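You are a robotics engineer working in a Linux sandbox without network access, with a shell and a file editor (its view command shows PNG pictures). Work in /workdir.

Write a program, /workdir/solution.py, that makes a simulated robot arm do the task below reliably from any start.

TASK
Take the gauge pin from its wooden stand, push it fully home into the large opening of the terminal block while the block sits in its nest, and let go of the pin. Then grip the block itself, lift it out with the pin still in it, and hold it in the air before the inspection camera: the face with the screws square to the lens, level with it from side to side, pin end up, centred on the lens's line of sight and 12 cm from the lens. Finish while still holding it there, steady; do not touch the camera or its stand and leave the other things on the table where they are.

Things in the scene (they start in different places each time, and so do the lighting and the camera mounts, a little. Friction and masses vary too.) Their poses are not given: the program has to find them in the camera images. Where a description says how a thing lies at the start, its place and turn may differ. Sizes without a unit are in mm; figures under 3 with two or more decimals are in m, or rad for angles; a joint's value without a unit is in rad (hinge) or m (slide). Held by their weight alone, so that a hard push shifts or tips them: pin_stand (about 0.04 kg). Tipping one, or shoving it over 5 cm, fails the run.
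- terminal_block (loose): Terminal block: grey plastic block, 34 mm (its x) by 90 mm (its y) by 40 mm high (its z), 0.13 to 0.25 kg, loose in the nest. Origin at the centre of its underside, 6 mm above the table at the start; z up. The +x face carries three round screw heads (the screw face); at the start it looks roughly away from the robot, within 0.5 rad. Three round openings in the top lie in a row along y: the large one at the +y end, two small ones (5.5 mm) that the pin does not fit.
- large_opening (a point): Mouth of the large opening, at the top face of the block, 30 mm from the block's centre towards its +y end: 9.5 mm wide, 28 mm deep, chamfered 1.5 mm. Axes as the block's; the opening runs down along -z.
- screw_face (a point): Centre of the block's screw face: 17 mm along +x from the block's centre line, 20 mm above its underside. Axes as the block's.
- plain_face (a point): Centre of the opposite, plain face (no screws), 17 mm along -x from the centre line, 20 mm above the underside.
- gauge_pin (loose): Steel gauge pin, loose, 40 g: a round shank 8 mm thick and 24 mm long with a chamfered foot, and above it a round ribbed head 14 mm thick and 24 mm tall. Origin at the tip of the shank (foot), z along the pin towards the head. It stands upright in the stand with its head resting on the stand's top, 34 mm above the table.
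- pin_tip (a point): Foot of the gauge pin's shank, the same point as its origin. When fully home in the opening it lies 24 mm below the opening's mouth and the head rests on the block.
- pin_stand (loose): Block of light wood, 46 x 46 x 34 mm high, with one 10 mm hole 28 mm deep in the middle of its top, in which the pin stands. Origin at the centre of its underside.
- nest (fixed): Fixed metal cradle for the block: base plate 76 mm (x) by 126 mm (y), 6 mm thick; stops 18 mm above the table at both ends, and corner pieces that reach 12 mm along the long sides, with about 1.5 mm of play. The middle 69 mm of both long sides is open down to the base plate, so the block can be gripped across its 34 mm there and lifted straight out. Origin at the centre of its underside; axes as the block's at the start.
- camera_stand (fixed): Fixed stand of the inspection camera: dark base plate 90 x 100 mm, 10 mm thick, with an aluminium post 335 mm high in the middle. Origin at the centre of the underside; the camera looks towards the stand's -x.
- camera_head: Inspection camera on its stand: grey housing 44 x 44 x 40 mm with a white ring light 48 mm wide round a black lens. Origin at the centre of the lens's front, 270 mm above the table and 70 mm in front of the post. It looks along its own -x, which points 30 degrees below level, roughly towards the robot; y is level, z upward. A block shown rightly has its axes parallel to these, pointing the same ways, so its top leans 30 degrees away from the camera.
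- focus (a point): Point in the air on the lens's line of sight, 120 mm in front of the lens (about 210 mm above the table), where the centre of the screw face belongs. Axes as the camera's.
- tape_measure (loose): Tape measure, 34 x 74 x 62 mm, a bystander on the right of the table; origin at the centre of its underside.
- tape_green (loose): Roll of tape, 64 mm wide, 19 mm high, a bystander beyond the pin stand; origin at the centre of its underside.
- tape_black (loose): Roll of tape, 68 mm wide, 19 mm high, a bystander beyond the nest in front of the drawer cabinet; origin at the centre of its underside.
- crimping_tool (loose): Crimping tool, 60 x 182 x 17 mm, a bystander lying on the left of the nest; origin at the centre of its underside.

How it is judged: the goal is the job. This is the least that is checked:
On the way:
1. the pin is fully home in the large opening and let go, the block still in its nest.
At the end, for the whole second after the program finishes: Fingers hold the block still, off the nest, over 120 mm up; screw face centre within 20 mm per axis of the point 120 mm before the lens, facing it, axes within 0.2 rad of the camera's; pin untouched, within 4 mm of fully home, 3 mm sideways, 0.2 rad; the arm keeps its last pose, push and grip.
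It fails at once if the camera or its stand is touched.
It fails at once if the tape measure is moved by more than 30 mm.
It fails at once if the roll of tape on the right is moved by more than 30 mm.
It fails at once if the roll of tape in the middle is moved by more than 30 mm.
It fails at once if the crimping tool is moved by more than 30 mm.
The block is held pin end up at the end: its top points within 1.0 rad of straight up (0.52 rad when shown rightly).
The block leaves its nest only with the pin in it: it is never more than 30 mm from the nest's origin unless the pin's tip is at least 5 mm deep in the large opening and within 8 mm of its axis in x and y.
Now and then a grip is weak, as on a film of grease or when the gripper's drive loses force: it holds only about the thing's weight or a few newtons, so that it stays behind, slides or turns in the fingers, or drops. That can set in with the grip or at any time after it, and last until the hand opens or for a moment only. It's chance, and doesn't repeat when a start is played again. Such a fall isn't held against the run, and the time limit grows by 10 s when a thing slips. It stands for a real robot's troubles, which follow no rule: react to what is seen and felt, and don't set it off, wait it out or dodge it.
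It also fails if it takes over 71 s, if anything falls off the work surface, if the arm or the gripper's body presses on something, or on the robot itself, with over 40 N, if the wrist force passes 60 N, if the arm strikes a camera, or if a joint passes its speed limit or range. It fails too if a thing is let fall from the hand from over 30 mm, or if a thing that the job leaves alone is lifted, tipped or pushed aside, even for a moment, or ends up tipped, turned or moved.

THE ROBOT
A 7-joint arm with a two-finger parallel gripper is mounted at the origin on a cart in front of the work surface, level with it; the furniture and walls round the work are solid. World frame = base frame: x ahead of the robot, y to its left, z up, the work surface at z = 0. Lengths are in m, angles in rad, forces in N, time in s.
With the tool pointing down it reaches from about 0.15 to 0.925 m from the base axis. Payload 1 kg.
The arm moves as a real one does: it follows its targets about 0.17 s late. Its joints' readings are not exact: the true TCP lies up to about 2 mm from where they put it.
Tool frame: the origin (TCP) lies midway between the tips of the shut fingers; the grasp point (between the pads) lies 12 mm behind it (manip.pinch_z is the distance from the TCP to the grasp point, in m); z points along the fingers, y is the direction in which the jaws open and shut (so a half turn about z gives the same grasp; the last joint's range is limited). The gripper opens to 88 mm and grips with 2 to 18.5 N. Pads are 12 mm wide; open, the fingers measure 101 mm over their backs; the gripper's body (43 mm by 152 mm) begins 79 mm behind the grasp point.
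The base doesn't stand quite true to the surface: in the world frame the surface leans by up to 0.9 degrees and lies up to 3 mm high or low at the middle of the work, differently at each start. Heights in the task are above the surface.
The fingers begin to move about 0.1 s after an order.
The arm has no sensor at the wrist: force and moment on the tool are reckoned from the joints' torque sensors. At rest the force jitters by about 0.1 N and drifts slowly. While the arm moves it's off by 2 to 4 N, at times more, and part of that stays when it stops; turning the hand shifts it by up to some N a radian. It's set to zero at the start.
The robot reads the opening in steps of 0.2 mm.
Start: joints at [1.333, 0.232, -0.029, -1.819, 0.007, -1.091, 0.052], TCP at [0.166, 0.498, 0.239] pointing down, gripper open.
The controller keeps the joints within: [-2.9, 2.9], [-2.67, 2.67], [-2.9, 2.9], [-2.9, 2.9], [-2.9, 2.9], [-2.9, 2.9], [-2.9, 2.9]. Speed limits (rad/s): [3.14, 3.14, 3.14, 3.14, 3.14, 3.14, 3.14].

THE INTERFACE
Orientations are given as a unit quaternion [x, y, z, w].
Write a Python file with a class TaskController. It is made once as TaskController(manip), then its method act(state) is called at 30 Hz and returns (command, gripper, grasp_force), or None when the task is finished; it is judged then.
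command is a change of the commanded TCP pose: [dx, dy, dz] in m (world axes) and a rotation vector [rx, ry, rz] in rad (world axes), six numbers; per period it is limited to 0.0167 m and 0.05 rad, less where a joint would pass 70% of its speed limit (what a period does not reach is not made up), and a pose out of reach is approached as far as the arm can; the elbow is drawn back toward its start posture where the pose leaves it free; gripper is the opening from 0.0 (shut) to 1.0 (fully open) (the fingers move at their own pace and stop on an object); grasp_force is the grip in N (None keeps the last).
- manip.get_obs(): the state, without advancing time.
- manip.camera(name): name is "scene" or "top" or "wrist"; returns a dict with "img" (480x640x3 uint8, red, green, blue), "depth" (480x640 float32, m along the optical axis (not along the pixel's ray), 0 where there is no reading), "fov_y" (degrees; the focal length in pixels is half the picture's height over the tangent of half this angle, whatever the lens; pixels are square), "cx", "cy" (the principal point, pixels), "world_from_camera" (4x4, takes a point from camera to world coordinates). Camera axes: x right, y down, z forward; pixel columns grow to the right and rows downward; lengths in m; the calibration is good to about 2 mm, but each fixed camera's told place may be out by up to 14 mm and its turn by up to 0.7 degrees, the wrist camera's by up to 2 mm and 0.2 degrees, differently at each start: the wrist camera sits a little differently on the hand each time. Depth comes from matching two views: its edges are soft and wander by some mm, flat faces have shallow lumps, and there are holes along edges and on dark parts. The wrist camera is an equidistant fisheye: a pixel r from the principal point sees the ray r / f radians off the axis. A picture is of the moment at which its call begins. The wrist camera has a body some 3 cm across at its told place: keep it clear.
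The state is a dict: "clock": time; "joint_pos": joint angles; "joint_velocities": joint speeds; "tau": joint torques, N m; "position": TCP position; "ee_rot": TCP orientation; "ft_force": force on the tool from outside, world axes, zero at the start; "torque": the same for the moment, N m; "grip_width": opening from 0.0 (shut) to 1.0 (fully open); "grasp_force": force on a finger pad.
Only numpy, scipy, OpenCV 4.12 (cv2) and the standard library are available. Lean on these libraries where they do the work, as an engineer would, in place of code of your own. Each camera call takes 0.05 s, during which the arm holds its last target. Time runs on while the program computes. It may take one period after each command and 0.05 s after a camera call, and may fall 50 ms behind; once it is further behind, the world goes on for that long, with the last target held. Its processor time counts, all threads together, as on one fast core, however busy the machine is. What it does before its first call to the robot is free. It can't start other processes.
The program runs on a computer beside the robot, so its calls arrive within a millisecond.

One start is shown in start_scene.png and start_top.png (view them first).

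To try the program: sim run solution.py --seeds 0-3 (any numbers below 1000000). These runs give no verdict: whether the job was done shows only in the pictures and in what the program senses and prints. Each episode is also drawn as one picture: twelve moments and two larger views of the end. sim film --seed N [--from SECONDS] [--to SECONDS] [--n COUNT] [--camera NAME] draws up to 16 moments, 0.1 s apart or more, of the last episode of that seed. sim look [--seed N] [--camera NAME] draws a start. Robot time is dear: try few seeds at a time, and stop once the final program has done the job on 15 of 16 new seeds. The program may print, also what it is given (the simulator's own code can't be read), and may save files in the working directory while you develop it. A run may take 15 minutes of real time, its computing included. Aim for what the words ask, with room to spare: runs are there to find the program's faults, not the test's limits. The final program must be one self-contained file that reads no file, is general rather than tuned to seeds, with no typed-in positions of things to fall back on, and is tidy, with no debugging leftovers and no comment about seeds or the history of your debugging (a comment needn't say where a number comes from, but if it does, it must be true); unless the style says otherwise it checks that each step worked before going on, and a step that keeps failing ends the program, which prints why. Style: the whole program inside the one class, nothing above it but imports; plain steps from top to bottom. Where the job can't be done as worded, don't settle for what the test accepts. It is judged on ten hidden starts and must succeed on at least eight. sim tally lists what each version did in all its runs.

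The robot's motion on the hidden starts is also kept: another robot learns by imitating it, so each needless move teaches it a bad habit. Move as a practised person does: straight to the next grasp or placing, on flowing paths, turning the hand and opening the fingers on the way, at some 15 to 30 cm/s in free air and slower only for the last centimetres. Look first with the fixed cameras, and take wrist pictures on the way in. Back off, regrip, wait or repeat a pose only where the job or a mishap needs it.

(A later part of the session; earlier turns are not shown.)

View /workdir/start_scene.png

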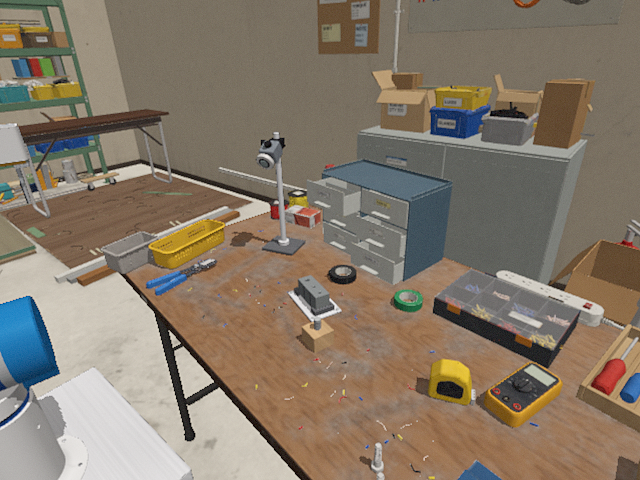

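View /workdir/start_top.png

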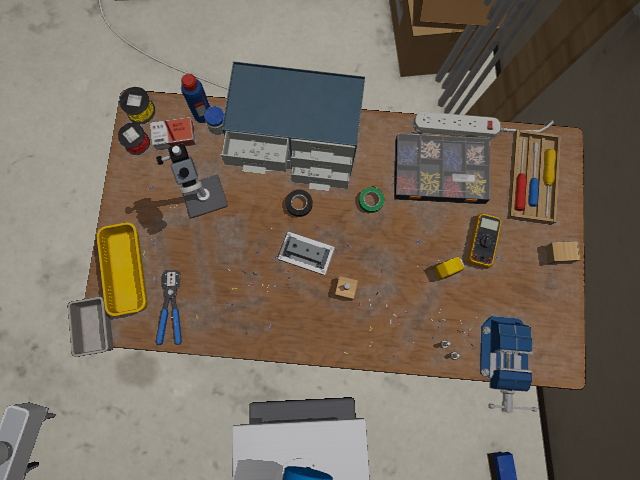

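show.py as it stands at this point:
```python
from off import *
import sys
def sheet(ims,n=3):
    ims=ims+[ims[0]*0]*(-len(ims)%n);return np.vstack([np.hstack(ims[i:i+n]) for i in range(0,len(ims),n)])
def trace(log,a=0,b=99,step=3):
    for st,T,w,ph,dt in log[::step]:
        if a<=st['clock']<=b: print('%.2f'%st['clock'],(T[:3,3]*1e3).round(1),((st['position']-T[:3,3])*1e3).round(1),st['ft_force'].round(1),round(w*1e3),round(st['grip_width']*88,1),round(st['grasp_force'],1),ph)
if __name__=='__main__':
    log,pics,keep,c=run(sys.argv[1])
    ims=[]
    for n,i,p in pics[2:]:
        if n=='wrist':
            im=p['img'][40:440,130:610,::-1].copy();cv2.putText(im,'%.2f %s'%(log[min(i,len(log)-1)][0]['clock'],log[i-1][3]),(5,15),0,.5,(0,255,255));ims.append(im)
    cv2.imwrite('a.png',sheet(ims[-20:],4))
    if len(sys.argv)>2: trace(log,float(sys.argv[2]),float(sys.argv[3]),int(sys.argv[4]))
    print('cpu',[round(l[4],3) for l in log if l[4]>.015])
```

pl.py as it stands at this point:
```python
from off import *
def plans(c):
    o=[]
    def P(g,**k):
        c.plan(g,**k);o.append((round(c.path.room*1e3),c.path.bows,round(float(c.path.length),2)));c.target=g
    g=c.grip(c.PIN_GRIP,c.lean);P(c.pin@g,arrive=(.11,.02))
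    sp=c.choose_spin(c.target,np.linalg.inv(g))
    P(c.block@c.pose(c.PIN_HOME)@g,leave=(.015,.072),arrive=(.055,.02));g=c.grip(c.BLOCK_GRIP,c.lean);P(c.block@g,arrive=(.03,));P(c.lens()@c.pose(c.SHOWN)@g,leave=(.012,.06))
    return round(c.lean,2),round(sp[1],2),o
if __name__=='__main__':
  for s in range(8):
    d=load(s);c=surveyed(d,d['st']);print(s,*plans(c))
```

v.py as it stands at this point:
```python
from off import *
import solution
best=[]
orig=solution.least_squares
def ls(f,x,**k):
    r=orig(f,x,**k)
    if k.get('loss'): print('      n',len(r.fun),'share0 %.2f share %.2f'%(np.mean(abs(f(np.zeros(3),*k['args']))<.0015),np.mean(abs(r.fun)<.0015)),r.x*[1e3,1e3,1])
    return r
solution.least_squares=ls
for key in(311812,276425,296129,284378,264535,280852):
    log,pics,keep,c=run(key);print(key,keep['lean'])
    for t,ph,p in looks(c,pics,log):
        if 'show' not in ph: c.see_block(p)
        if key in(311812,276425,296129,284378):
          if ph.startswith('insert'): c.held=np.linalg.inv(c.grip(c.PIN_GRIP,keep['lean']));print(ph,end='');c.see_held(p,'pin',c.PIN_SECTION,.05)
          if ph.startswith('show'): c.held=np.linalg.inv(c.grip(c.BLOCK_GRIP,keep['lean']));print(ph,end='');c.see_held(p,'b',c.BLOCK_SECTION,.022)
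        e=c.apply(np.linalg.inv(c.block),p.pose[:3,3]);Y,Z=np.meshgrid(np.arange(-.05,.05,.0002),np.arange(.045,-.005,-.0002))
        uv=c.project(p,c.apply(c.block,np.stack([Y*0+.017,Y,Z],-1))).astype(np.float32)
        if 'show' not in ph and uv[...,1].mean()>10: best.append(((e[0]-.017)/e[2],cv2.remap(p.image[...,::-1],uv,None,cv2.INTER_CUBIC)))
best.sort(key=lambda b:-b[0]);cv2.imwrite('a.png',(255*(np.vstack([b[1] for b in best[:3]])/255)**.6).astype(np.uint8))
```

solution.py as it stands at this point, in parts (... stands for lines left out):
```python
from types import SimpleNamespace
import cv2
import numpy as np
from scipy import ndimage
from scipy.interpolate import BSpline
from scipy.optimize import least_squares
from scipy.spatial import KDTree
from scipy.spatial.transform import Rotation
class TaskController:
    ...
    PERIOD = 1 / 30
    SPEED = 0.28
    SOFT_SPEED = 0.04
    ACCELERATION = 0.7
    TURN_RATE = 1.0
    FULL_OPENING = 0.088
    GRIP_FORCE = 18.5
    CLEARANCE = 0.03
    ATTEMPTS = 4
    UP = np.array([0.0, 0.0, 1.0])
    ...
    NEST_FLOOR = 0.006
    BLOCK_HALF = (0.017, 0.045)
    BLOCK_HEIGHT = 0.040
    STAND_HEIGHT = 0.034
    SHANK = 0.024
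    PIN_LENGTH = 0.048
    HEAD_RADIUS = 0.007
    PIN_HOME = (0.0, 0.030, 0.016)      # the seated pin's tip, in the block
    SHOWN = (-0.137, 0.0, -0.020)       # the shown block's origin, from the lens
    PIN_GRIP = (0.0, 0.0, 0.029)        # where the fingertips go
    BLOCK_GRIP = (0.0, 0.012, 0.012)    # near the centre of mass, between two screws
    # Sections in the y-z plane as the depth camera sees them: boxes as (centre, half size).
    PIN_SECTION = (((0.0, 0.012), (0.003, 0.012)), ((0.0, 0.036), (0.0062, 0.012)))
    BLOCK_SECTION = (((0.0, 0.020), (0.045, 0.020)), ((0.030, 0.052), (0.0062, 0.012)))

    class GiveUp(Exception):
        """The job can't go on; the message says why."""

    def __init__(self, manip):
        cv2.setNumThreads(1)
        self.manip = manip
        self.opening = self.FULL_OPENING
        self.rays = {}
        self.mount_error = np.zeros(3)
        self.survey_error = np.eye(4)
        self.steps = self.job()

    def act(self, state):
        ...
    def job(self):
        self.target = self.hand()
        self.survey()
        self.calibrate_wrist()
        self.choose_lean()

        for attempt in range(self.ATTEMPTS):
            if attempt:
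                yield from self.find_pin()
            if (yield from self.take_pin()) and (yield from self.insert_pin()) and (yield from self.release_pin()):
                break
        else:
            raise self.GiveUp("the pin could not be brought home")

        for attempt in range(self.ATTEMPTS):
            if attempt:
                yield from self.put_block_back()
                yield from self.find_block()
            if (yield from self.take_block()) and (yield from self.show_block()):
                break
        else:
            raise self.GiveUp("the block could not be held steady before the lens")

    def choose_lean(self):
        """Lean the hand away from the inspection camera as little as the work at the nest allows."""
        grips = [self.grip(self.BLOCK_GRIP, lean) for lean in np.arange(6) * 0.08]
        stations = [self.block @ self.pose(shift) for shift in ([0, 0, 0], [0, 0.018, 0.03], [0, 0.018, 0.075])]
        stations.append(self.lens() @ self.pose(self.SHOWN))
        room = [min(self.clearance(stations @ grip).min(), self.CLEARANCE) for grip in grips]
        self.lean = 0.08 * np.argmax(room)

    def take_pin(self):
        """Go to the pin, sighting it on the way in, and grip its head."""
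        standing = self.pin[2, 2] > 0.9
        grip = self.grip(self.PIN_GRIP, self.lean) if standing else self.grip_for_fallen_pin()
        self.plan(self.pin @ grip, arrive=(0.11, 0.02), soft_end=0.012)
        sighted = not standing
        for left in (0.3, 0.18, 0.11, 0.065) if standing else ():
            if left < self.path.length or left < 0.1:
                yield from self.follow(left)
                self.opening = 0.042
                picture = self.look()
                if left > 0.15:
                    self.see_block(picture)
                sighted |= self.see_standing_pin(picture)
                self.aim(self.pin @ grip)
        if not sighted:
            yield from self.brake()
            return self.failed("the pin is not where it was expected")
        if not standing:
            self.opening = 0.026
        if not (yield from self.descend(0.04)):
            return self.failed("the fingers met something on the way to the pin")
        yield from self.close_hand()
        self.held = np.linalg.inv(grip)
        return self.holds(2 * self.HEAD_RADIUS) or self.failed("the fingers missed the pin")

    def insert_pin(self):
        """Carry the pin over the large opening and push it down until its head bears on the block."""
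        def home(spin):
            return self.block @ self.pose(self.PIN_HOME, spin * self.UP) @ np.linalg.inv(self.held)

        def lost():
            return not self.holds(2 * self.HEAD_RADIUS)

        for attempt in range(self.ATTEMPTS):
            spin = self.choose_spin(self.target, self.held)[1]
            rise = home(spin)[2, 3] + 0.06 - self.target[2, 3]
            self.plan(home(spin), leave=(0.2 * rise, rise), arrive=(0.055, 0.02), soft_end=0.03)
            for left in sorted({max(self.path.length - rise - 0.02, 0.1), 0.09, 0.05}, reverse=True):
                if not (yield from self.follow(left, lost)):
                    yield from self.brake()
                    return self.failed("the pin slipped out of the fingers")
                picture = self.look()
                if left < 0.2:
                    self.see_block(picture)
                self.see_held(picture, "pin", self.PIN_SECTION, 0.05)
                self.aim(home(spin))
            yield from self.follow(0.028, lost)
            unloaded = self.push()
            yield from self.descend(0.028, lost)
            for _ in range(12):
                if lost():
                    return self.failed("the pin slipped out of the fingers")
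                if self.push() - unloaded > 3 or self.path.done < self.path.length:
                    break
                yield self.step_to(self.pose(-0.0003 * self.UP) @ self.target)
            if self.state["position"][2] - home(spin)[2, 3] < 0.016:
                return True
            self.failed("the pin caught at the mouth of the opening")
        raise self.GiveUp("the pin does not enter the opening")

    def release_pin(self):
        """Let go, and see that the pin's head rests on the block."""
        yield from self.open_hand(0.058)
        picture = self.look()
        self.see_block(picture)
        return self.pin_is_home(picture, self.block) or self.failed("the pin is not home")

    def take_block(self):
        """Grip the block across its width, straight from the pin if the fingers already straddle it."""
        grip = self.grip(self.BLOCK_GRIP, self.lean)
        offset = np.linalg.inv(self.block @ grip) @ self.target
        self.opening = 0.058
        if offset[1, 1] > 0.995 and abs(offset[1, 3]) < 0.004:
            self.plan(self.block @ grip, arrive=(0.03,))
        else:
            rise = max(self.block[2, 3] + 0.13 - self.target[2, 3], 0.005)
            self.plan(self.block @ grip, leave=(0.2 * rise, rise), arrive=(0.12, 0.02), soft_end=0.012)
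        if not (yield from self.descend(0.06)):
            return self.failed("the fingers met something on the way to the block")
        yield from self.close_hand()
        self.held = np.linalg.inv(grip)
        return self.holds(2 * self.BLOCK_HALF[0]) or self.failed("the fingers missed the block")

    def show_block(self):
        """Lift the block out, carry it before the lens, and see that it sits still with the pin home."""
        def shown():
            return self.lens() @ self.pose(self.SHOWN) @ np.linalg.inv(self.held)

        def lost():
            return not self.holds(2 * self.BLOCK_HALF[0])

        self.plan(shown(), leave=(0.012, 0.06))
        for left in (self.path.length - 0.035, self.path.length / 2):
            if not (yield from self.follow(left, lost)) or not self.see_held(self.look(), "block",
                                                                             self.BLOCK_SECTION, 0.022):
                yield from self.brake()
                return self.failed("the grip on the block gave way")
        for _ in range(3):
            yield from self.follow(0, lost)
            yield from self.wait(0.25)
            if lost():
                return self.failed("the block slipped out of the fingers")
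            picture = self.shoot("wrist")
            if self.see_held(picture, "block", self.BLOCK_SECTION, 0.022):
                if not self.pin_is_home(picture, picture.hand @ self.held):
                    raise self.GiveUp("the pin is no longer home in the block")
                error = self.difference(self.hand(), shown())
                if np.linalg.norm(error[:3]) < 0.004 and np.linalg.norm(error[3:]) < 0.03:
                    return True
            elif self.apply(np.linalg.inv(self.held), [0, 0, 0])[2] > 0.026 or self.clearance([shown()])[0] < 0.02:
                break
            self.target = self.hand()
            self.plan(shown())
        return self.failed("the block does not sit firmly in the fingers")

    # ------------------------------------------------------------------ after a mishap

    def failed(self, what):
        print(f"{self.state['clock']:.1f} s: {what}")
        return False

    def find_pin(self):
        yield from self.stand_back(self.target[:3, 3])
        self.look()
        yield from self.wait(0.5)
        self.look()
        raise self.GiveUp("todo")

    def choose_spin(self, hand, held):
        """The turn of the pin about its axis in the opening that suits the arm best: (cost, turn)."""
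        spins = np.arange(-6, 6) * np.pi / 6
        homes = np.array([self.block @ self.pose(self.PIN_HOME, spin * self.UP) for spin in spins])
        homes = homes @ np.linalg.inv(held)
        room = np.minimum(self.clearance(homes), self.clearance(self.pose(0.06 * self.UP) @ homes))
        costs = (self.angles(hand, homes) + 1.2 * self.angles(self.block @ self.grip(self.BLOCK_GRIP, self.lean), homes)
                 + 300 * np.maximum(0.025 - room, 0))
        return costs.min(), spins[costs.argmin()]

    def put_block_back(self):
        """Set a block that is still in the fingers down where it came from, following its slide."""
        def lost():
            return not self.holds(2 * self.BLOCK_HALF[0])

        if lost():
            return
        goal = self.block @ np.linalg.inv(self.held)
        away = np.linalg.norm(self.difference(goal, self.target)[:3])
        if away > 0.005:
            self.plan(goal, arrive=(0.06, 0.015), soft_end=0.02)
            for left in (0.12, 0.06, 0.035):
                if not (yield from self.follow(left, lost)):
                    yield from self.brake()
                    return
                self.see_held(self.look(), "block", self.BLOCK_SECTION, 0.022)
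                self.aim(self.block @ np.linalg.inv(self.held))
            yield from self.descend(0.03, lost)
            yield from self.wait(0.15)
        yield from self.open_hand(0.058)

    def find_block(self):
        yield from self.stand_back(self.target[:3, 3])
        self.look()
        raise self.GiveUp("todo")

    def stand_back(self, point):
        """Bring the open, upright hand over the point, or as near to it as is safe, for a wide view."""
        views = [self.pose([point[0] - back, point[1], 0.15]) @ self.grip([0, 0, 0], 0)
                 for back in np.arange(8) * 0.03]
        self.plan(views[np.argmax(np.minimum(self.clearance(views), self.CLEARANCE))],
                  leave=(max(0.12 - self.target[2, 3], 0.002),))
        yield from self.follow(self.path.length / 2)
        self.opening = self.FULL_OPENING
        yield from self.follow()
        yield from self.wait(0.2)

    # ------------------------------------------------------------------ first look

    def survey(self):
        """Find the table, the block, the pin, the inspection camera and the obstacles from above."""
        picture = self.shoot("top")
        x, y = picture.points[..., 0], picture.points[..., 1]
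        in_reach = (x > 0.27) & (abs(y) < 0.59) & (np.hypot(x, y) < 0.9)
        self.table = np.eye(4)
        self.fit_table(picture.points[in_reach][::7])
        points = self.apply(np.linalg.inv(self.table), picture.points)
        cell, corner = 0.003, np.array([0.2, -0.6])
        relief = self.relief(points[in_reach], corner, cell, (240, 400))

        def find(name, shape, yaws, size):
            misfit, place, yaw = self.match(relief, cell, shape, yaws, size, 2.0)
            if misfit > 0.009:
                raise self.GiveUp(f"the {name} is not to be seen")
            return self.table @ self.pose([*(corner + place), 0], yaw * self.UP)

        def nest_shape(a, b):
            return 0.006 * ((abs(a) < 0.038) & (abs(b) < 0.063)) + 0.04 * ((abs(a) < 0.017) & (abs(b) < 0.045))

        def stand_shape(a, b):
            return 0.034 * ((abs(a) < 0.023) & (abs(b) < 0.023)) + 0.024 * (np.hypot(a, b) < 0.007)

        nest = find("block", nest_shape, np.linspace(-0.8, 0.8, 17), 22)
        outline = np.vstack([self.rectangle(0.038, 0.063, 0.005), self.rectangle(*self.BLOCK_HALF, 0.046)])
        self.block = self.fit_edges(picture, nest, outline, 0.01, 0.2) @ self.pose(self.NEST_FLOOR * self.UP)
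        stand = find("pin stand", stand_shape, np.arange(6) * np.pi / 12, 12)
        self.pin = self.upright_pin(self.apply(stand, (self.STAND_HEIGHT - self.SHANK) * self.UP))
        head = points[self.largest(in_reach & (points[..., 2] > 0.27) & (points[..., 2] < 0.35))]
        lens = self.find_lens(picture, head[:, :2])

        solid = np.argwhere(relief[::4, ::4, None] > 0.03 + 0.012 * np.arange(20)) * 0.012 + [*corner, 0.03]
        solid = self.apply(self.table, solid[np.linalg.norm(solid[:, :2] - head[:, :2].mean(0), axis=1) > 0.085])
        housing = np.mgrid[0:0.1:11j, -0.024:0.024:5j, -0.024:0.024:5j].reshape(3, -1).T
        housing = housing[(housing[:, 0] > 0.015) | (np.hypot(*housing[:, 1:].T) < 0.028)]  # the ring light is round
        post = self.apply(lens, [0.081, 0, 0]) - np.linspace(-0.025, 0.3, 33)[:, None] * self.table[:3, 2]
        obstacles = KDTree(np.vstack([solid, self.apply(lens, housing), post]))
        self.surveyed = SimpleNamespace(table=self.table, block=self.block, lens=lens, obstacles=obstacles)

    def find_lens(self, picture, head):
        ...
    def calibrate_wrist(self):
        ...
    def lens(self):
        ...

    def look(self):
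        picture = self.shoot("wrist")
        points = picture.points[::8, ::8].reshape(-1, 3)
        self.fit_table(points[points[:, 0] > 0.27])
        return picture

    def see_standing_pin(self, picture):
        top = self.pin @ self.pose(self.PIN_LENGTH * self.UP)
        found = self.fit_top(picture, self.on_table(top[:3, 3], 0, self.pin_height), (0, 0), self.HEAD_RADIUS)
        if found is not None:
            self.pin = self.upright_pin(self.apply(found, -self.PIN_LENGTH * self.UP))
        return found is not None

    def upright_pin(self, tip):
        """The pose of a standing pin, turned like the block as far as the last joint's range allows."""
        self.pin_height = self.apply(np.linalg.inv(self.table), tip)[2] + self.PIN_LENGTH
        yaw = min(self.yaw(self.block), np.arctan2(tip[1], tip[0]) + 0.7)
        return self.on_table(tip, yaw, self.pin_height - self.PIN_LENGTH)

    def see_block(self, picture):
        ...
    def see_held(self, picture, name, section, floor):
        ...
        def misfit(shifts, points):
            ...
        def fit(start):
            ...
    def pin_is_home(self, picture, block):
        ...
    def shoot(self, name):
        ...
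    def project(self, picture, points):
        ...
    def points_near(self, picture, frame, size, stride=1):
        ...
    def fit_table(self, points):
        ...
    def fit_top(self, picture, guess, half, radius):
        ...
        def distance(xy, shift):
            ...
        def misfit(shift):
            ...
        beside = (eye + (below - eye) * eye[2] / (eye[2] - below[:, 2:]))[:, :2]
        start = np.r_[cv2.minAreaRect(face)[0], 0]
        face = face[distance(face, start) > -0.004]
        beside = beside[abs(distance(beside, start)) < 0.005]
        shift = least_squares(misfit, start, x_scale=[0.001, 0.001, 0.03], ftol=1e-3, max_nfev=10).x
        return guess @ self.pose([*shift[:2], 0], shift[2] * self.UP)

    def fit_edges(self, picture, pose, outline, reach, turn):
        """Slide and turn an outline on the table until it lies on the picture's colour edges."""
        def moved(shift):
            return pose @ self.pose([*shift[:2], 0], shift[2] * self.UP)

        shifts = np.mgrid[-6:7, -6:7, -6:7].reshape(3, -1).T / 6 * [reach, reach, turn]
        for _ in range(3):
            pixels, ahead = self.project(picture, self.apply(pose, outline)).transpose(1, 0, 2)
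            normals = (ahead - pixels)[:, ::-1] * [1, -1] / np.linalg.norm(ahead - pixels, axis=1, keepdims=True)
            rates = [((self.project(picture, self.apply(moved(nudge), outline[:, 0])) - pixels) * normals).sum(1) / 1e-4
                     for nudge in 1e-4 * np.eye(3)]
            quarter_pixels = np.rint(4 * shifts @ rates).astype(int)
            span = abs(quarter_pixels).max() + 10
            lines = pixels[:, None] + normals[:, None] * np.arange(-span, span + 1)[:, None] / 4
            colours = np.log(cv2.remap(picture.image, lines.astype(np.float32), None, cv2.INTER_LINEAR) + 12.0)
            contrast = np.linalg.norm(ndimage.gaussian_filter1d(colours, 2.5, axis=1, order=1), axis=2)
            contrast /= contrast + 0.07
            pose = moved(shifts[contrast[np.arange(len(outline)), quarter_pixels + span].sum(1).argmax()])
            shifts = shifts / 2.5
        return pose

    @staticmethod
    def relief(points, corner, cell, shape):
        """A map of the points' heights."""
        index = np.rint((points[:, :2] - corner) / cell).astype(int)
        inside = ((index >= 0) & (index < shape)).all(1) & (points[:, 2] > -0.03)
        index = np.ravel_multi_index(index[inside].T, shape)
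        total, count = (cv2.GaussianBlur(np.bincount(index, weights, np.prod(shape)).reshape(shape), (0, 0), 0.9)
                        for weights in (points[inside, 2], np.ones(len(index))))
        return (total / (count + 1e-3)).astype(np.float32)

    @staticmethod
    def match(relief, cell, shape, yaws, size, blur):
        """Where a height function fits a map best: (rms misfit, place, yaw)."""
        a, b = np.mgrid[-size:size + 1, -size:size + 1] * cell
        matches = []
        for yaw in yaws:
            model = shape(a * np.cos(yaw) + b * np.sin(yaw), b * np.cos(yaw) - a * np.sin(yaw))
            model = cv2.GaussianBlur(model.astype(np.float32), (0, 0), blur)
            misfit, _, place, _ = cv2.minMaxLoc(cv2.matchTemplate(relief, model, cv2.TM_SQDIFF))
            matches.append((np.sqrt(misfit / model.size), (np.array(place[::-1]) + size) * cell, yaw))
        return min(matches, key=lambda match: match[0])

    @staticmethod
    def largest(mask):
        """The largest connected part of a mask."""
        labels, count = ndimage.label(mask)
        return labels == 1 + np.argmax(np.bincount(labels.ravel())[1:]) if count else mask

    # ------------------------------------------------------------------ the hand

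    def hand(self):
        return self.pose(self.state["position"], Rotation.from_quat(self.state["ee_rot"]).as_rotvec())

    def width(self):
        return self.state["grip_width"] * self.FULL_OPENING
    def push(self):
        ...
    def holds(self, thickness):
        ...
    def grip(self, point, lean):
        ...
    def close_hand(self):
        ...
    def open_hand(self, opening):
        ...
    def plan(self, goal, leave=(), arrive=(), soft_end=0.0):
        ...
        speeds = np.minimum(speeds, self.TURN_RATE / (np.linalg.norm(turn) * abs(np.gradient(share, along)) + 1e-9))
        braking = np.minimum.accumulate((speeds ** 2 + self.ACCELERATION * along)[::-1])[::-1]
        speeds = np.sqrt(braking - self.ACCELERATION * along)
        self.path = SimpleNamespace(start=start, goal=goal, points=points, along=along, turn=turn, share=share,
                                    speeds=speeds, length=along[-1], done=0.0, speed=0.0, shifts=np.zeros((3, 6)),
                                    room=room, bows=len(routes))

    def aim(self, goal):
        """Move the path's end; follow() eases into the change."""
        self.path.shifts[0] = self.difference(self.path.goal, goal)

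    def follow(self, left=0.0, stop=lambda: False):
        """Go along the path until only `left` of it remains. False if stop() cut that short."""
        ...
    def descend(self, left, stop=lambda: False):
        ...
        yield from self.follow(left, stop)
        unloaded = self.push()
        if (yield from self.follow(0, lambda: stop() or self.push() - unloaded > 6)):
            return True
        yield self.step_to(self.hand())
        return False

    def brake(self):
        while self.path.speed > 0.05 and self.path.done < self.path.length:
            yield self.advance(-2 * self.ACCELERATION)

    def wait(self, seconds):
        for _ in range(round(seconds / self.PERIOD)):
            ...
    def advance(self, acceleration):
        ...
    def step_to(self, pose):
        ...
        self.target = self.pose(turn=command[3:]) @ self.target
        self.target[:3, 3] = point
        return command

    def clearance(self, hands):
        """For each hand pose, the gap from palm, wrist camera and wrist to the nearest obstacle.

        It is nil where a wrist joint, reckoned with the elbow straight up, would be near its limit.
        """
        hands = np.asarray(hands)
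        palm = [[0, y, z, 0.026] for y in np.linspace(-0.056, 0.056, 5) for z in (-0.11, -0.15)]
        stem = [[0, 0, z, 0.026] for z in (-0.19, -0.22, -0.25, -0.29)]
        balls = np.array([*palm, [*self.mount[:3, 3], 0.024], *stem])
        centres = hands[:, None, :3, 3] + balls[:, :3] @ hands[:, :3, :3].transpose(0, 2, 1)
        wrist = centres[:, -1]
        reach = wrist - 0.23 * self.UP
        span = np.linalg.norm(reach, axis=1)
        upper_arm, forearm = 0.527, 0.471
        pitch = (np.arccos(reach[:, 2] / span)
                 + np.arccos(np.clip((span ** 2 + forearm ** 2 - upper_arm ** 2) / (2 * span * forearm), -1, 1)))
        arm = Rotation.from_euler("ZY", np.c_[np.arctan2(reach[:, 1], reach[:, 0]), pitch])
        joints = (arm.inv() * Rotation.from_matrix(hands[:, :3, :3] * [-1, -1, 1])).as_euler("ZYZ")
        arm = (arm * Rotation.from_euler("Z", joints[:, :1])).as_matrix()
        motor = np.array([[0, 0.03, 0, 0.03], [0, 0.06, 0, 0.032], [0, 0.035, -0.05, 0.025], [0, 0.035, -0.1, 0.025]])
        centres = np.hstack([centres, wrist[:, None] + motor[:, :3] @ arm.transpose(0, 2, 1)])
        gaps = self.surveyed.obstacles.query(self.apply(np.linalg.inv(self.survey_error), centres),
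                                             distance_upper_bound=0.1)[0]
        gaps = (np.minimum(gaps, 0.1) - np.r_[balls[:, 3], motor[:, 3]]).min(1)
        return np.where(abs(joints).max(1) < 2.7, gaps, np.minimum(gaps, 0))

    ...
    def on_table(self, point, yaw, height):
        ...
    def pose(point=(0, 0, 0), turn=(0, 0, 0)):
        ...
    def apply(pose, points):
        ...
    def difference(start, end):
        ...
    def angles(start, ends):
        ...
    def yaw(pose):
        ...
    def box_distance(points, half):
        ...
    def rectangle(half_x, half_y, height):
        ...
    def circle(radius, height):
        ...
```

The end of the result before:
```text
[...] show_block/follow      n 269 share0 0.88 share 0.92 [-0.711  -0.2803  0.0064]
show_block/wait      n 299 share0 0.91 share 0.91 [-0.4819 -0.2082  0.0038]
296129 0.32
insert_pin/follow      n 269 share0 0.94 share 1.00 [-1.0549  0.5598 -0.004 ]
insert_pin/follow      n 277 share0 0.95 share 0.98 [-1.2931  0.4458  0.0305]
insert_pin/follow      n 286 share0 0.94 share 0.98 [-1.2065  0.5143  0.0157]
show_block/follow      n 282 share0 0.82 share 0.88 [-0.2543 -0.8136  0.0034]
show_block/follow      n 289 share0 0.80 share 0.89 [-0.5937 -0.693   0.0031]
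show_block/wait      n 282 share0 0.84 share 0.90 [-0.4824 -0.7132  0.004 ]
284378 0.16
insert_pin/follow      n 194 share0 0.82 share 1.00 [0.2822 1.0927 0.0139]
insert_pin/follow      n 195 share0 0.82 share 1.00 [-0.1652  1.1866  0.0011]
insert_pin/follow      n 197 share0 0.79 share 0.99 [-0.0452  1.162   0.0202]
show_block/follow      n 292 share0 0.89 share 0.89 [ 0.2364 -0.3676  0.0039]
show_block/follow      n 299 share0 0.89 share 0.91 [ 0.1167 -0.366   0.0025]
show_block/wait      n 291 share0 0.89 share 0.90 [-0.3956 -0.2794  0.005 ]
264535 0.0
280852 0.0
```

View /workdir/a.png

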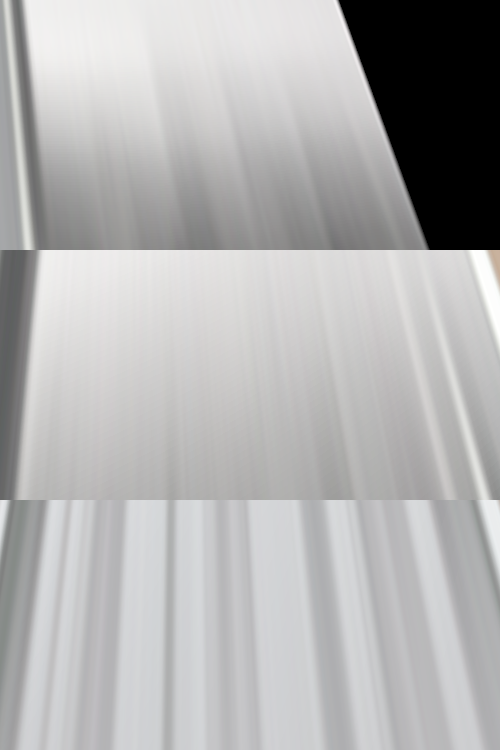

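```bash
cd /workdir; cat > ed.py <<'E'
import re
s=open('solution.py').read()
def rep(a,b):
    global s
    assert s.count(a)>=1,a
    s=s.replace(a,b)
def method(name,new):
    global s
    m=re.search(r'(    @staticmethod\n)?    def '+name+r'\(.*?(?=\n    (def |@staticmethod|# ---)|\Z)',s,re.S)
    assert m,name
    s=s[:m.start()]+new.lstrip('\n')+s[m.end()+(0 if new else 1):]
def save(): open('solution.py','w').write(s)
E
python3 - <<'E'
from ed import *
rep('''    # Sections in the y-z plane as the depth camera sees them: boxes as (centre, half size).
    PIN_SECTION = (((0.0, 0.012), (0.003, 0.012)), ((0.0, 0.036), (0.0062, 0.012)))
    BLOCK_SECTION = (((0.0, 0.020), (0.045, 0.020)), ((0.030, 0.052), (0.0062, 0.012)))
''','')
method('take_pin','''
    def take_pin(self):
        """Go to the standing pin, sighting it on the way in, and grip its head."""
        if self.pin[2, 2] < 0.9:
            return (yield from self.take_fallen_pin())
        grip = self.grip(self.PIN_GRIP, self.lean)
        self.plan_over(self.pin @ grip, 0.05, soft_end=0.012)
        sighted = False
        for left in [mark for mark in (0.3, 0.18, 0.11) if mark < self.path.length] + [0.065]:
            yield from self.follow(left)
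            self.opening = 0.042
            picture = self.look()
            if left > 0.15:
                self.see_block(picture)
            sighted |= self.see_standing_pin(picture, self.pin)
            self.aim(self.pin @ grip)
        if not sighted:
            yield from self.brake()
            return self.failed("the pin is not where it was expected")
        return (yield from self.grasp("pin", grip, 2 * self.HEAD_RADIUS))
''')
method('insert_pin','''
    def insert_pin(self):
        """Carry the pin over the large opening and push it down until its head bears on the block."""
        def home():
            return self.block @ self.pose(self.PIN_HOME, spin * self.UP) @ np.linalg.inv(self.held)

        for attempt in range(self.ATTEMPTS):
            spin = self.choose_spin(self.target, self.held)[1]
            if self.angles(self.target, [home()])[0] > 0.8:
                yield from self.hover(home(), 0.06)
            rise = self.plan_over(home(), 0.058, soft_end=0.03)
            for left in [mark for mark in (self.path.length - rise - 0.02,) if mark > 0.12] + [0.09, 0.05]:
                if not (yield from self.follow(left, self.lost)):
                    yield from self.brake()
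                    return self.failed("the pin slipped out of the fingers")
                picture = self.look()
                if left < 0.2:
                    self.see_block(picture)
                self.see_held(picture, self.pin_distance, 0.05, doubtful=attempt > 0 or self.pin[2, 2] < 0.9)
                if self.angles(self.path.goal, [home()])[0] > 0.2:
                    yield from self.brake()
                    self.failed("the pin turned in the fingers")
                    break
                self.aim(home())
            else:
                yield from self.press_down(0.028)
                if self.lost():
                    return self.failed("the pin slipped out of the fingers")
                if self.state["position"][2] - home()[2, 3] < 0.016:
                    return True
                self.failed("the pin caught at the mouth of the opening")
        raise self.GiveUp("the pin does not enter the opening")
''')
method('take_block','''
    def take_block(self):
        """Grip the block across its width, straight from the pin if the fingers already straddle it."""
        grip = self.grip(self.BLOCK_GRIP, self.lean)
        offset = np.linalg.inv(self.block @ grip) @ self.target
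        self.opening = 0.058
        if offset[1, 1] > 0.995 and abs(offset[1, 3]) < 0.005 and np.linalg.norm(offset[:3, 3]) < 0.07:
            self.plan(self.block @ grip, arrive=(0.9 * max(-offset[2, 3], 0.002),))
        else:
            self.plan_over(self.block @ grip, 0.08, soft_end=0.012)
        return (yield from self.grasp("block", grip, 2 * self.BLOCK_HALF[0]))
''')
method('show_block','''
    def show_block(self):
        """Lift the block out, carry it before the lens, and see that it sits still with the pin home."""
        def shown():
            return self.lens() @ self.pose(self.SHOWN) @ np.linalg.inv(self.held)

        self.plan(shown(), leave=(0.012, 0.06))
        for left in (self.path.length - 0.04, 0.45 * self.path.length):
            if not (yield from self.follow(left, self.lost)) or not self.see_held(self.look(), self.block_distance, 0.022):
                yield from self.brake()
                return self.failed("the grip on the block gave way")
        for _ in range(3):
            yield from self.follow(0, self.lost)
            yield from self.settle()
            if self.lost():
                return self.failed("the block slipped out of the fingers")
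            picture = self.shoot("wrist")
            if self.see_held(picture, self.block_distance, 0.022):
                if not self.pin_is_home(picture, picture.hand @ self.held):
                    raise self.GiveUp("the pin is no longer home in the block")
                error = self.difference(self.hand(), shown())
                if np.linalg.norm(error[:3]) < 0.004 and np.linalg.norm(error[3:]) < 0.03:
                    return True
            elif np.linalg.inv(self.held)[2, 3] > 0.026 or self.clearance([shown()])[0] < 0.02:
                break
            self.plan(shown())
        return self.failed("the block does not sit firmly in the fingers")
''')
method('find_pin','''
    def find_pin(self):
        """Find a lost pin: in the block (then True), back in its stand, or lying somewhere."""
        yield from self.open_hand(0.058)
        spot = self.state["position"]
        for aside in (None, (0, 0, 0), (0.04, -0.12, 0), (-0.06, 0.08, 0)):
            if aside:
                yield from self.stand_back(spot + aside)
            picture = self.look()
            self.see_block(picture)
            if self.pin_is_home(picture, self.block):
                return True
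            if self.see_standing_pin(picture, self.stand_seat):
                return False
            pin = (yield from self.see_fallen_pin()) if aside else None
            if pin is not None:
                self.pin = pin
                return False
        raise self.GiveUp("the fallen pin is nowhere to be seen")

    def see_fallen_pin(self):
        """The pose of the lying pin once it has stopped rolling, x level and y down; None if unseen."""
        def shape(a, b):
            radius = np.where(b > 0, self.HEAD_RADIUS, 0.004)
            height = self.HEAD_RADIUS + np.sqrt(np.maximum(radius ** 2 - a ** 2, 0))
            return height * ((abs(a) < radius) & (abs(b) < self.SHANK))

        lying = self.pose([0, -self.SHANK, self.HEAD_RADIUS], [-np.pi / 2, 0, 0])
        floors = (0, self.NEST_FLOOR, self.STAND_HEIGHT, self.NEST_FLOOR + self.BLOCK_HEIGHT)
        before = None
        for _ in range(8):
            picture = self.look()
            misfit, place = self.search(picture, shape, floors, 0.018, 22)
            if misfit > 0.003:
                return None
            pin = self.fit_solid(picture, place @ lying, self.pin_distance, place)
            if before is not None and np.linalg.norm(pin[:3, 3] - before[:3, 3]) < 0.003:
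                return pin
            before = pin
            yield from self.wait(0.1)
        return None

    def take_fallen_pin(self):
        """Grip the lying pin's head with a slanting hand, so that the hand can stand it upright."""
        options = []
        for slant in (0.7, 0.87, 1.04, 1.2):
            for side in (1, -1):
                fingertips = self.pose([0, 0.0027, 0.037 - 0.0027 / np.tan(slant)], (side < 0) * np.pi * self.UP)
                grip = fingertips @ self.grip([0, 0, 0], side * slant)
                effort = self.effort(self.target, [self.pin @ grip])[0]
                options.append((effort + self.choose_spin(self.pin @ grip, np.linalg.inv(grip))[0], grip))
        effort, grip = min(options, key=lambda option: option[0])
        if not np.isfinite(effort):
            raise self.GiveUp("the fallen pin lies where the hand can't take it")
        self.opening = 0.024
        yield from self.hover(self.pin @ grip, 0.07)
        self.plan(self.pin @ grip, soft_end=0.02)
        return (yield from self.grasp("pin", grip, 2 * self.HEAD_RADIUS))
''')
method('choose_spin','''
    def choose_spin(self, hand, held):
        """The turn of the held pin about its axis in the opening that suits the arm best: (effort, turn)."""
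        spins = np.arange(-6, 6) * np.pi / 6
        homes = np.array([self.block @ self.pose(self.PIN_HOME, spin * self.UP) @ np.linalg.inv(held) for spin in spins])
        efforts = self.effort(hand, homes) + 1.2 * self.effort(self.block @ self.grip(self.BLOCK_GRIP, self.lean), homes)
        if self.angles(self.block @ self.grip(self.BLOCK_GRIP, self.lean), homes)[6] < 0.1:
            return efforts[6], 0.0
        return efforts.min(), spins[efforts.argmin()] if np.isfinite(efforts.min()) else 0.0

    def effort(self, start, goals):
        """For each goal, the turn to it plus a toll for tight places on the way; infinite if barred."""
        efforts = []
        for goal in goals:
            change = self.difference(start, goal)
            way = [self.pose(start[:3, 3] + share * change[:3] + 0.05 * self.UP, share * change[3:])
                   @ self.pose(-start[:3, 3]) @ start for share in np.linspace(0.125, 1, 8)]
            room = self.clearance([*way, goal]).min()
            efforts.append(np.linalg.norm(change[3:]) + 100 * max(self.CLEARANCE - room, 0) if room > 0.004 else np.inf)
        return np.array(efforts)
''')
method('put_block_back','''
    def put_block_back(self):
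        """Set a block that is still in the fingers down where it came from, following its slide."""
        def seat():
            return self.block @ np.linalg.inv(self.held)

        if self.lost():
            return
        aside = np.linalg.norm(self.difference(seat(), self.target)[:2])
        self.plan_over(seat(), 0.04 if aside > 0.003 else 0.005, soft_end=0.02)
        for left in [mark for mark in (0.15, 0.07, 0.035) if mark < self.path.length]:
            if not (yield from self.follow(left, self.lost)):
                yield from self.brake()
                return
            self.see_held(self.look(), self.block_distance, 0.022, doubtful=True)
            self.aim(seat())
        yield from self.press_down(0.03)
''')
method('find_block','''
    def find_block(self):
        """Let go and find the block again, where it was taken from or where it fell."""
        def shape(a, b):
            body = (abs(a) < self.BLOCK_HALF[0]) & (abs(b) < self.BLOCK_HALF[1])
            return self.BLOCK_HEIGHT * body + self.SHANK * (np.hypot(a, b - self.PIN_HOME[1]) < self.HEAD_RADIUS)

        yield from self.open_hand(0.058)
        spot = self.state["position"]
        for aside in (None, (0, 0, 0), (0.02, -0.1, 0)):
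            if aside:
                yield from self.stand_back(spot + aside)
            picture = self.look()
            guess = self.search(picture, shape, (0, self.NEST_FLOOR), 0.07, 38)[1] if aside else self.block
            block = self.fit_solid(picture, guess, self.block_distance, self.table @ self.pose(0.018 * self.UP))
            top = self.pose(self.BLOCK_HEIGHT * self.UP)
            face = self.fit_top(picture, block @ top, self.BLOCK_HALF, 0)
            if face is not None and self.pin_is_home(picture, face @ np.linalg.inv(top)):
                self.block = face @ np.linalg.inv(top)
                self.choose_lean()
                return
        raise self.GiveUp("the fallen block is not upright with the pin in it")
''')
method('stand_back','''
    def stand_back(self, point):
        """Bring the open, upright hand over the point, or as near to it as is safe, for a wide view."""
        views = [self.pose([point[0] - back, point[1], 0.15]) @ self.grip([0, 0, 0], 0) for back in np.arange(8) * 0.03]
        self.plan(views[np.argmax(np.minimum(self.clearance(views), self.CLEARANCE))],
                  leave=(max(0.12 - self.target[2, 3], 0.002),))
        yield from self.follow(self.path.length / 2)
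        self.opening = self.FULL_OPENING
        yield from self.follow()
        yield from self.settle()

    def hover(self, goal, height):
        """Make a large turn of the hand well clear of the table, and come to rest over the goal."""
        above = self.pose(height * self.table[:3, 2]) @ goal
        self.plan_over(above, max(0.125 - above[2, 3], 0.01))
        yield from self.follow()
        yield from self.settle()
''')
rep('''            if attempt:
                yield from self.find_pin()
''','''            if attempt and (yield from self.find_pin()):
                break
''')
rep('''        self.pin = self.upright_pin(self.apply(stand, (self.STAND_HEIGHT - self.SHANK) * self.UP))
''','''        self.pin = self.stand_seat = self.pin_in_stand(stand[:3, 3])
''')
rep("self.see_standing_pin(picture, self.pin)","self.see_standing_pin(picture)")
rep("self.see_standing_pin(picture, self.stand_seat)","self.see_standing_pin(picture)")
method('see_standing_pin','''
    def see_standing_pin(self, picture):
        """Refine the pin's place by the top of its head. False if it is not seen in its stand."""
        guess = self.pin_in_stand(self.stand_seat[:3, 3]) @ self.pose(self.PIN_LENGTH * self.UP)
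        found = self.fit_top(picture, guess, (0, 0), self.HEAD_RADIUS)
        if found is not None:
            self.pin = self.stand_seat = self.pin_in_stand(found[:3, 3])
        return found is not None
''')
method('upright_pin','''
    def pin_in_stand(self, point):
        """The pin's pose in a stand under the point, turned like the block as far as the last joint allows."""
        yaw = min(self.yaw(self.block), np.arctan2(point[1], point[0]) + 0.8 - 1.5 * self.lean)
        return self.on_table(point, yaw, self.STAND_HEIGHT - self.SHANK)
''')
rep("        self.rays = {}\n","        self.lean = 0.0\n        self.rays = {}\n")
method('see_held','''
    def see_held(self, picture, distance, floor, doubtful=False):
        """Fit the held thing's section midway between the fingers. True if it is seen not to have moved.

        A small shift is taken for noise, unless the thing's pose in the hand is doubtful anyway.
        """
        def misfit(shifts, section):
            cos, sin = np.cos(shifts[..., 2:]), np.sin(shifts[..., 2:])
            y = cos * section[:, 1] + sin * section[:, 2] - shifts[..., :1]
            z = cos * section[:, 2] - sin * section[:, 1] - shifts[..., 1:2]
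            return distance(np.stack([0 * y, y, z], -1) + pivot)

        def fit(start):
            result = least_squares(misfit, start, args=(points,), loss="cauchy", f_scale=0.001,
                                   x_scale=[0.001, 0.001, 0.03], ftol=1e-3, max_nfev=15)
            return np.mean(abs(result.fun) < 0.0015), tuple(result.x)

        pivot = self.apply(np.linalg.inv(self.held), -self.manip.pinch_z * self.UP)
        points = picture.points[self.crisp(picture) & (picture.depth > 0.08) & (picture.depth < 0.26)]
        points = points[self.apply(np.linalg.inv(self.table), points)[:, 2] > floor]
        points = self.apply(np.linalg.inv(picture.hand @ self.held), points) - pivot
        points = points[(abs(points[:, 0]) < 0.002) & (np.linalg.norm(points, axis=1) < 0.068)]
        if len(points) < 60:
            return False
        points = points[::1 + len(points) // 400]
        share, shift = fit(np.zeros(3))
        if share < 0.8:
            starts = np.mgrid[-0.009:0.009:7j, -0.027:0.009:13j, -1.3:1.3:27j].reshape(3, -1).T
            costs = np.minimum(abs(misfit(starts, points[::1 + len(points) // 70])), 0.004).sum(1)
            share, shift = max((share, shift), fit(starts[costs.argmin()]))
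        slide, turn = np.array([0, *shift[:2]]), shift[2]
        if share < 0.6 or np.linalg.norm(slide) > 0.03:
            return False
        moved = np.linalg.norm(slide) > 0.003 or abs(turn) > 0.09
        if moved or doubtful:
            self.held = self.held @ self.pose(pivot, [turn, 0, 0]) @ self.pose(slide - pivot)
        return not moved or self.failed(f"a slip of {1000 * np.linalg.norm(slide):.0f} mm and {abs(turn):.2f} rad")
''')
rep('''    def fit_edges(self''','''    def search(self, picture, shape, floors, ceiling, size):
        """The best place near the hand for a shape that rests at one of the floor heights: (misfit, pose)."""
        cell = 0.0015
        points = self.apply(np.linalg.inv(self.table), picture.points[self.crisp(picture)])
        corner = self.apply(np.linalg.inv(self.table), picture.hand[:3, 3])[:2] - 0.2
        relief = self.relief(points[points[:, 2] < 0.1], corner, cell, (280, 280))
        places = []
        for floor in floors:
            misfit, place, yaw = self.match(np.clip(relief - floor, 0, ceiling), cell, shape,
                                            np.arange(24) * np.pi / 12, size, 3)
            places.append((misfit, self.table @ self.pose([*(corner + place), floor], yaw * self.UP)))
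        return min(places, key=lambda found: found[0])

    def fit_solid(self, picture, pose, distance, floor):
        """Refine a solid's pose on the depth points near its surface and over the floor."""
        points = picture.points[self.crisp(picture)]
        points = points[np.linalg.norm(points - pose[:3, 3], axis=1) < 0.09]
        points = points[self.apply(np.linalg.inv(floor), points)[:, 2] > 0.006]
        for reach in (0.008, 0.003):
            local = self.apply(np.linalg.inv(pose), points)
            local = local[distance(local) < reach]
            local = local[::1 + len(local) // 1000]
            change = least_squares(lambda v: np.r_[distance(self.apply(self.pose(v[:3], v[3:]), local)), 0.003 * v],
                                   np.zeros(6), loss="cauchy", f_scale=reach / 3, x_scale=[0.001] * 3 + [0.03] * 3,
                                   ftol=1e-3, max_nfev=20).x
            pose = pose @ np.linalg.inv(self.pose(change[:3], change[3:]))
        return pose

    def fit_edges(self''')
method('match','''
    @staticmethod
    def match(relief, cell, shape, yaws, size, border):
        """Where a height function, with a bare border of some cells, fits a map best: (rms misfit, place, yaw)."""
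        a, b = np.mgrid[-size:size + 1, -size:size + 1] * cell
        matches = []
        for yaw in yaws:
            model = shape(a * np.cos(yaw) + b * np.sin(yaw), b * np.cos(yaw) - a * np.sin(yaw)).astype(np.float32)
            mask = (ndimage.distance_transform_edt(model == 0) <= border).astype(np.float32)
            misfits = cv2.matchTemplate(relief, cv2.GaussianBlur(model, (0, 0), 1.6), cv2.TM_SQDIFF, mask=mask)
            misfit, _, place, _ = cv2.minMaxLoc(misfits)
            matches.append((np.sqrt(abs(misfit) / mask.sum()), (np.array(place[::-1]) + size) * cell, yaw))
        return min(matches, key=lambda match: match[0])

    @staticmethod
    def crisp(picture):
        """The pixels whose depth is not smeared across an edge."""
        steps = cv2.morphologyEx(np.nan_to_num(picture.depth), cv2.MORPH_GRADIENT, np.ones((3, 3)))
        return steps < 0.035 * picture.depth
''')
rep("shape, yaws, size, 2.0)","shape, yaws, size, 4)")
rep("np.linspace(-0.8, 0.8, 17), 22)","np.linspace(-0.75, 0.75, 11), 24)")
method('holds','''
    def lost(self):
        """Whether the fingers are not closed on a thing as thick as the one they went for."""
        return abs(self.width() - self.thickness) > 0.0035
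''')
method('close_hand','''
    def grasp(self, name, grip, thickness):
        """Finish the path down to a grip and close the fingers. True if they hold the thing."""
        self.held, self.thickness = np.linalg.inv(grip), thickness
        if not (yield from self.descend(0.05)):
            return self.failed(f"the fingers met something on the way to the {name}")
        yield from self.wait(0.07)
        self.opening = 0.0
        widths = []
        while len(widths) < 7 or (np.ptp(widths[-3:]) > 0.0003 and len(widths) < 45):
            yield np.zeros(6)
            widths.append(self.width())
        return not self.lost() or self.failed(f"the fingers missed the {name}")
''')
rep('''    def aim(self''','''    def plan_over(self, goal, height, soft_end=0.0):
        """Plan to come down on the goal from at least this height. Returns how far the hand rises first."""
        rise = goal[2, 3] + height - self.target[2, 3]
        drop = np.clip(height - rise, height, 0.11)
        self.plan(goal, (0.2 * rise, rise) if rise > 0.005 else (), (drop, min(0.02, drop / 2)), soft_end)
        return max(rise, 0)

    def aim(self''')
rep('''    def brake(self''','''    def press_down(self, left):
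        """Finish the path with the held thing, then go on gently until it bears on something."""
        yield from self.follow(left, self.lost)
        unloaded = self.push()
        if (yield from self.descend(left, self.lost)):
            for _ in range(12):
                if self.lost() or self.push() - unloaded > 2.5:
                    break
                yield self.step_to(self.pose(-0.0003 * self.UP) @ self.target)

    def settle(self):
        """Let the arm catch up, and take over any part of a move that its joints did not manage."""
        yield from self.wait(0.2)
        for _ in range(15):
            if abs(self.state["joint_velocities"]).max() < 0.02:
                break
            yield np.zeros(6)
        error = self.difference(self.target, self.hand())
        if np.linalg.norm(error[:3]) > 0.0015 or np.linalg.norm(error[3:]) > 0.01:
            self.target = self.hand()

    def brake(self''')
rep('''        gaps = (np.minimum(gaps, 0.1) - np.r_[balls[:, 3], motor[:, 3]]).min(1)
        return np.where(abs(joints).max(1) < 2.7, gaps, np.minimum(gaps, 0))''','''        gaps = (np.minimum(gaps, np.minimum(centres[..., 2], 0.1)) - np.r_[balls[:, 3], motor[:, 3]]).min(1)
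        return np.where((abs(joints).max(1) < 2.7) & (joints[:, 1] > 0.15), gaps, np.minimum(gaps, 0))''')
rep("It is nil where a wrist joint, reckoned with the elbow straight up, would be near its limit.","It is nil where the wrist, reckoned with the elbow straight up, would be straight or near a limit.")
save()
E
cat > v.py <<'E'
from show import *
from pl import plans
ims=[]
om=TC.match
def mm(*a):
    r=om(*a);print('%.1f'%(r[0]*1e3),end=' ');return r
TC.match=staticmethod(mm)
for k in (282412,293591,304363,264113,261812,312415,264535,280008,280852,284378):
    log,pics,keep,c=run(k);print(k,round(c.dt,2),plans(c))
    for t,ph,p in looks(c,pics,log):
        if k in(280852,284378) and ph.startswith('ins'): break
        c.see_block(p)
    c.state=log[-1][0];c.target=log[-1][1];g=c.see_fallen_pin();t=time.process_time()
    try:
        while 1: next(g)
    except StopIteration as e: pin=e.value
    print('t',time.process_time()-t)
    if pin is None: continue
    print(pin[:3,3],pin[2,:3])
    u0,v0=(c.project(p,c.apply(pin,[0,0,.024]))-60).astype(int);im=cv2.resize(p.image[v0:v0+120,u0:u0+120,::-1],None,fx=4,fy=4,interpolation=cv2.INTER_CUBIC)
    for u in c.project(p,c.apply(pin,np.vstack([c.circle(.004,0),c.circle(.007,.024),c.circle(.007,.048)])[:,0])): cv2.circle(im,tuple(((u-[u0,v0]+.5)*4).astype(int)),1,(0,0,255),-1)
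    ims.append(im);c.pin=pin;g=c.take_fallen_pin();t=time.process_time()
    try: next(g);print('  opts',np.array([o[0] for o in g.gi_frame.f_locals['options']]),time.process_time()-t)
    except c.GiveUp as e: print(e)
cv2.imwrite('a.png',sheet(ims,4))
E
OMP_NUM_THREADS=1 python3 v.py
```

View /workdir/a.png

```text
4.7 6.9 282412 0.22 (np.float64(0.0), 0.0, [(68, 1, 0.8), (45, 1, 0.29), (43, 1, 0.04), (43, 1, 0.25)])
2.0 3.1 4.5 6.1 
Traceback (most recent call last):
  File "/workdir/v.py", line 15, in <module>
    while 1: next(g)
             ~~~~^^^
  File "/workdir/solution.py", line 237, in see_fallen_pin
    pin = self.fit_solid(picture, place @ lying, self.pin_distance, place)
                                                 ^^^^^^^^^^^^^^^^^
AttributeError: 'TaskController' object has no attribute 'pin_distance'. Did you mean: 'box_distance'?
```

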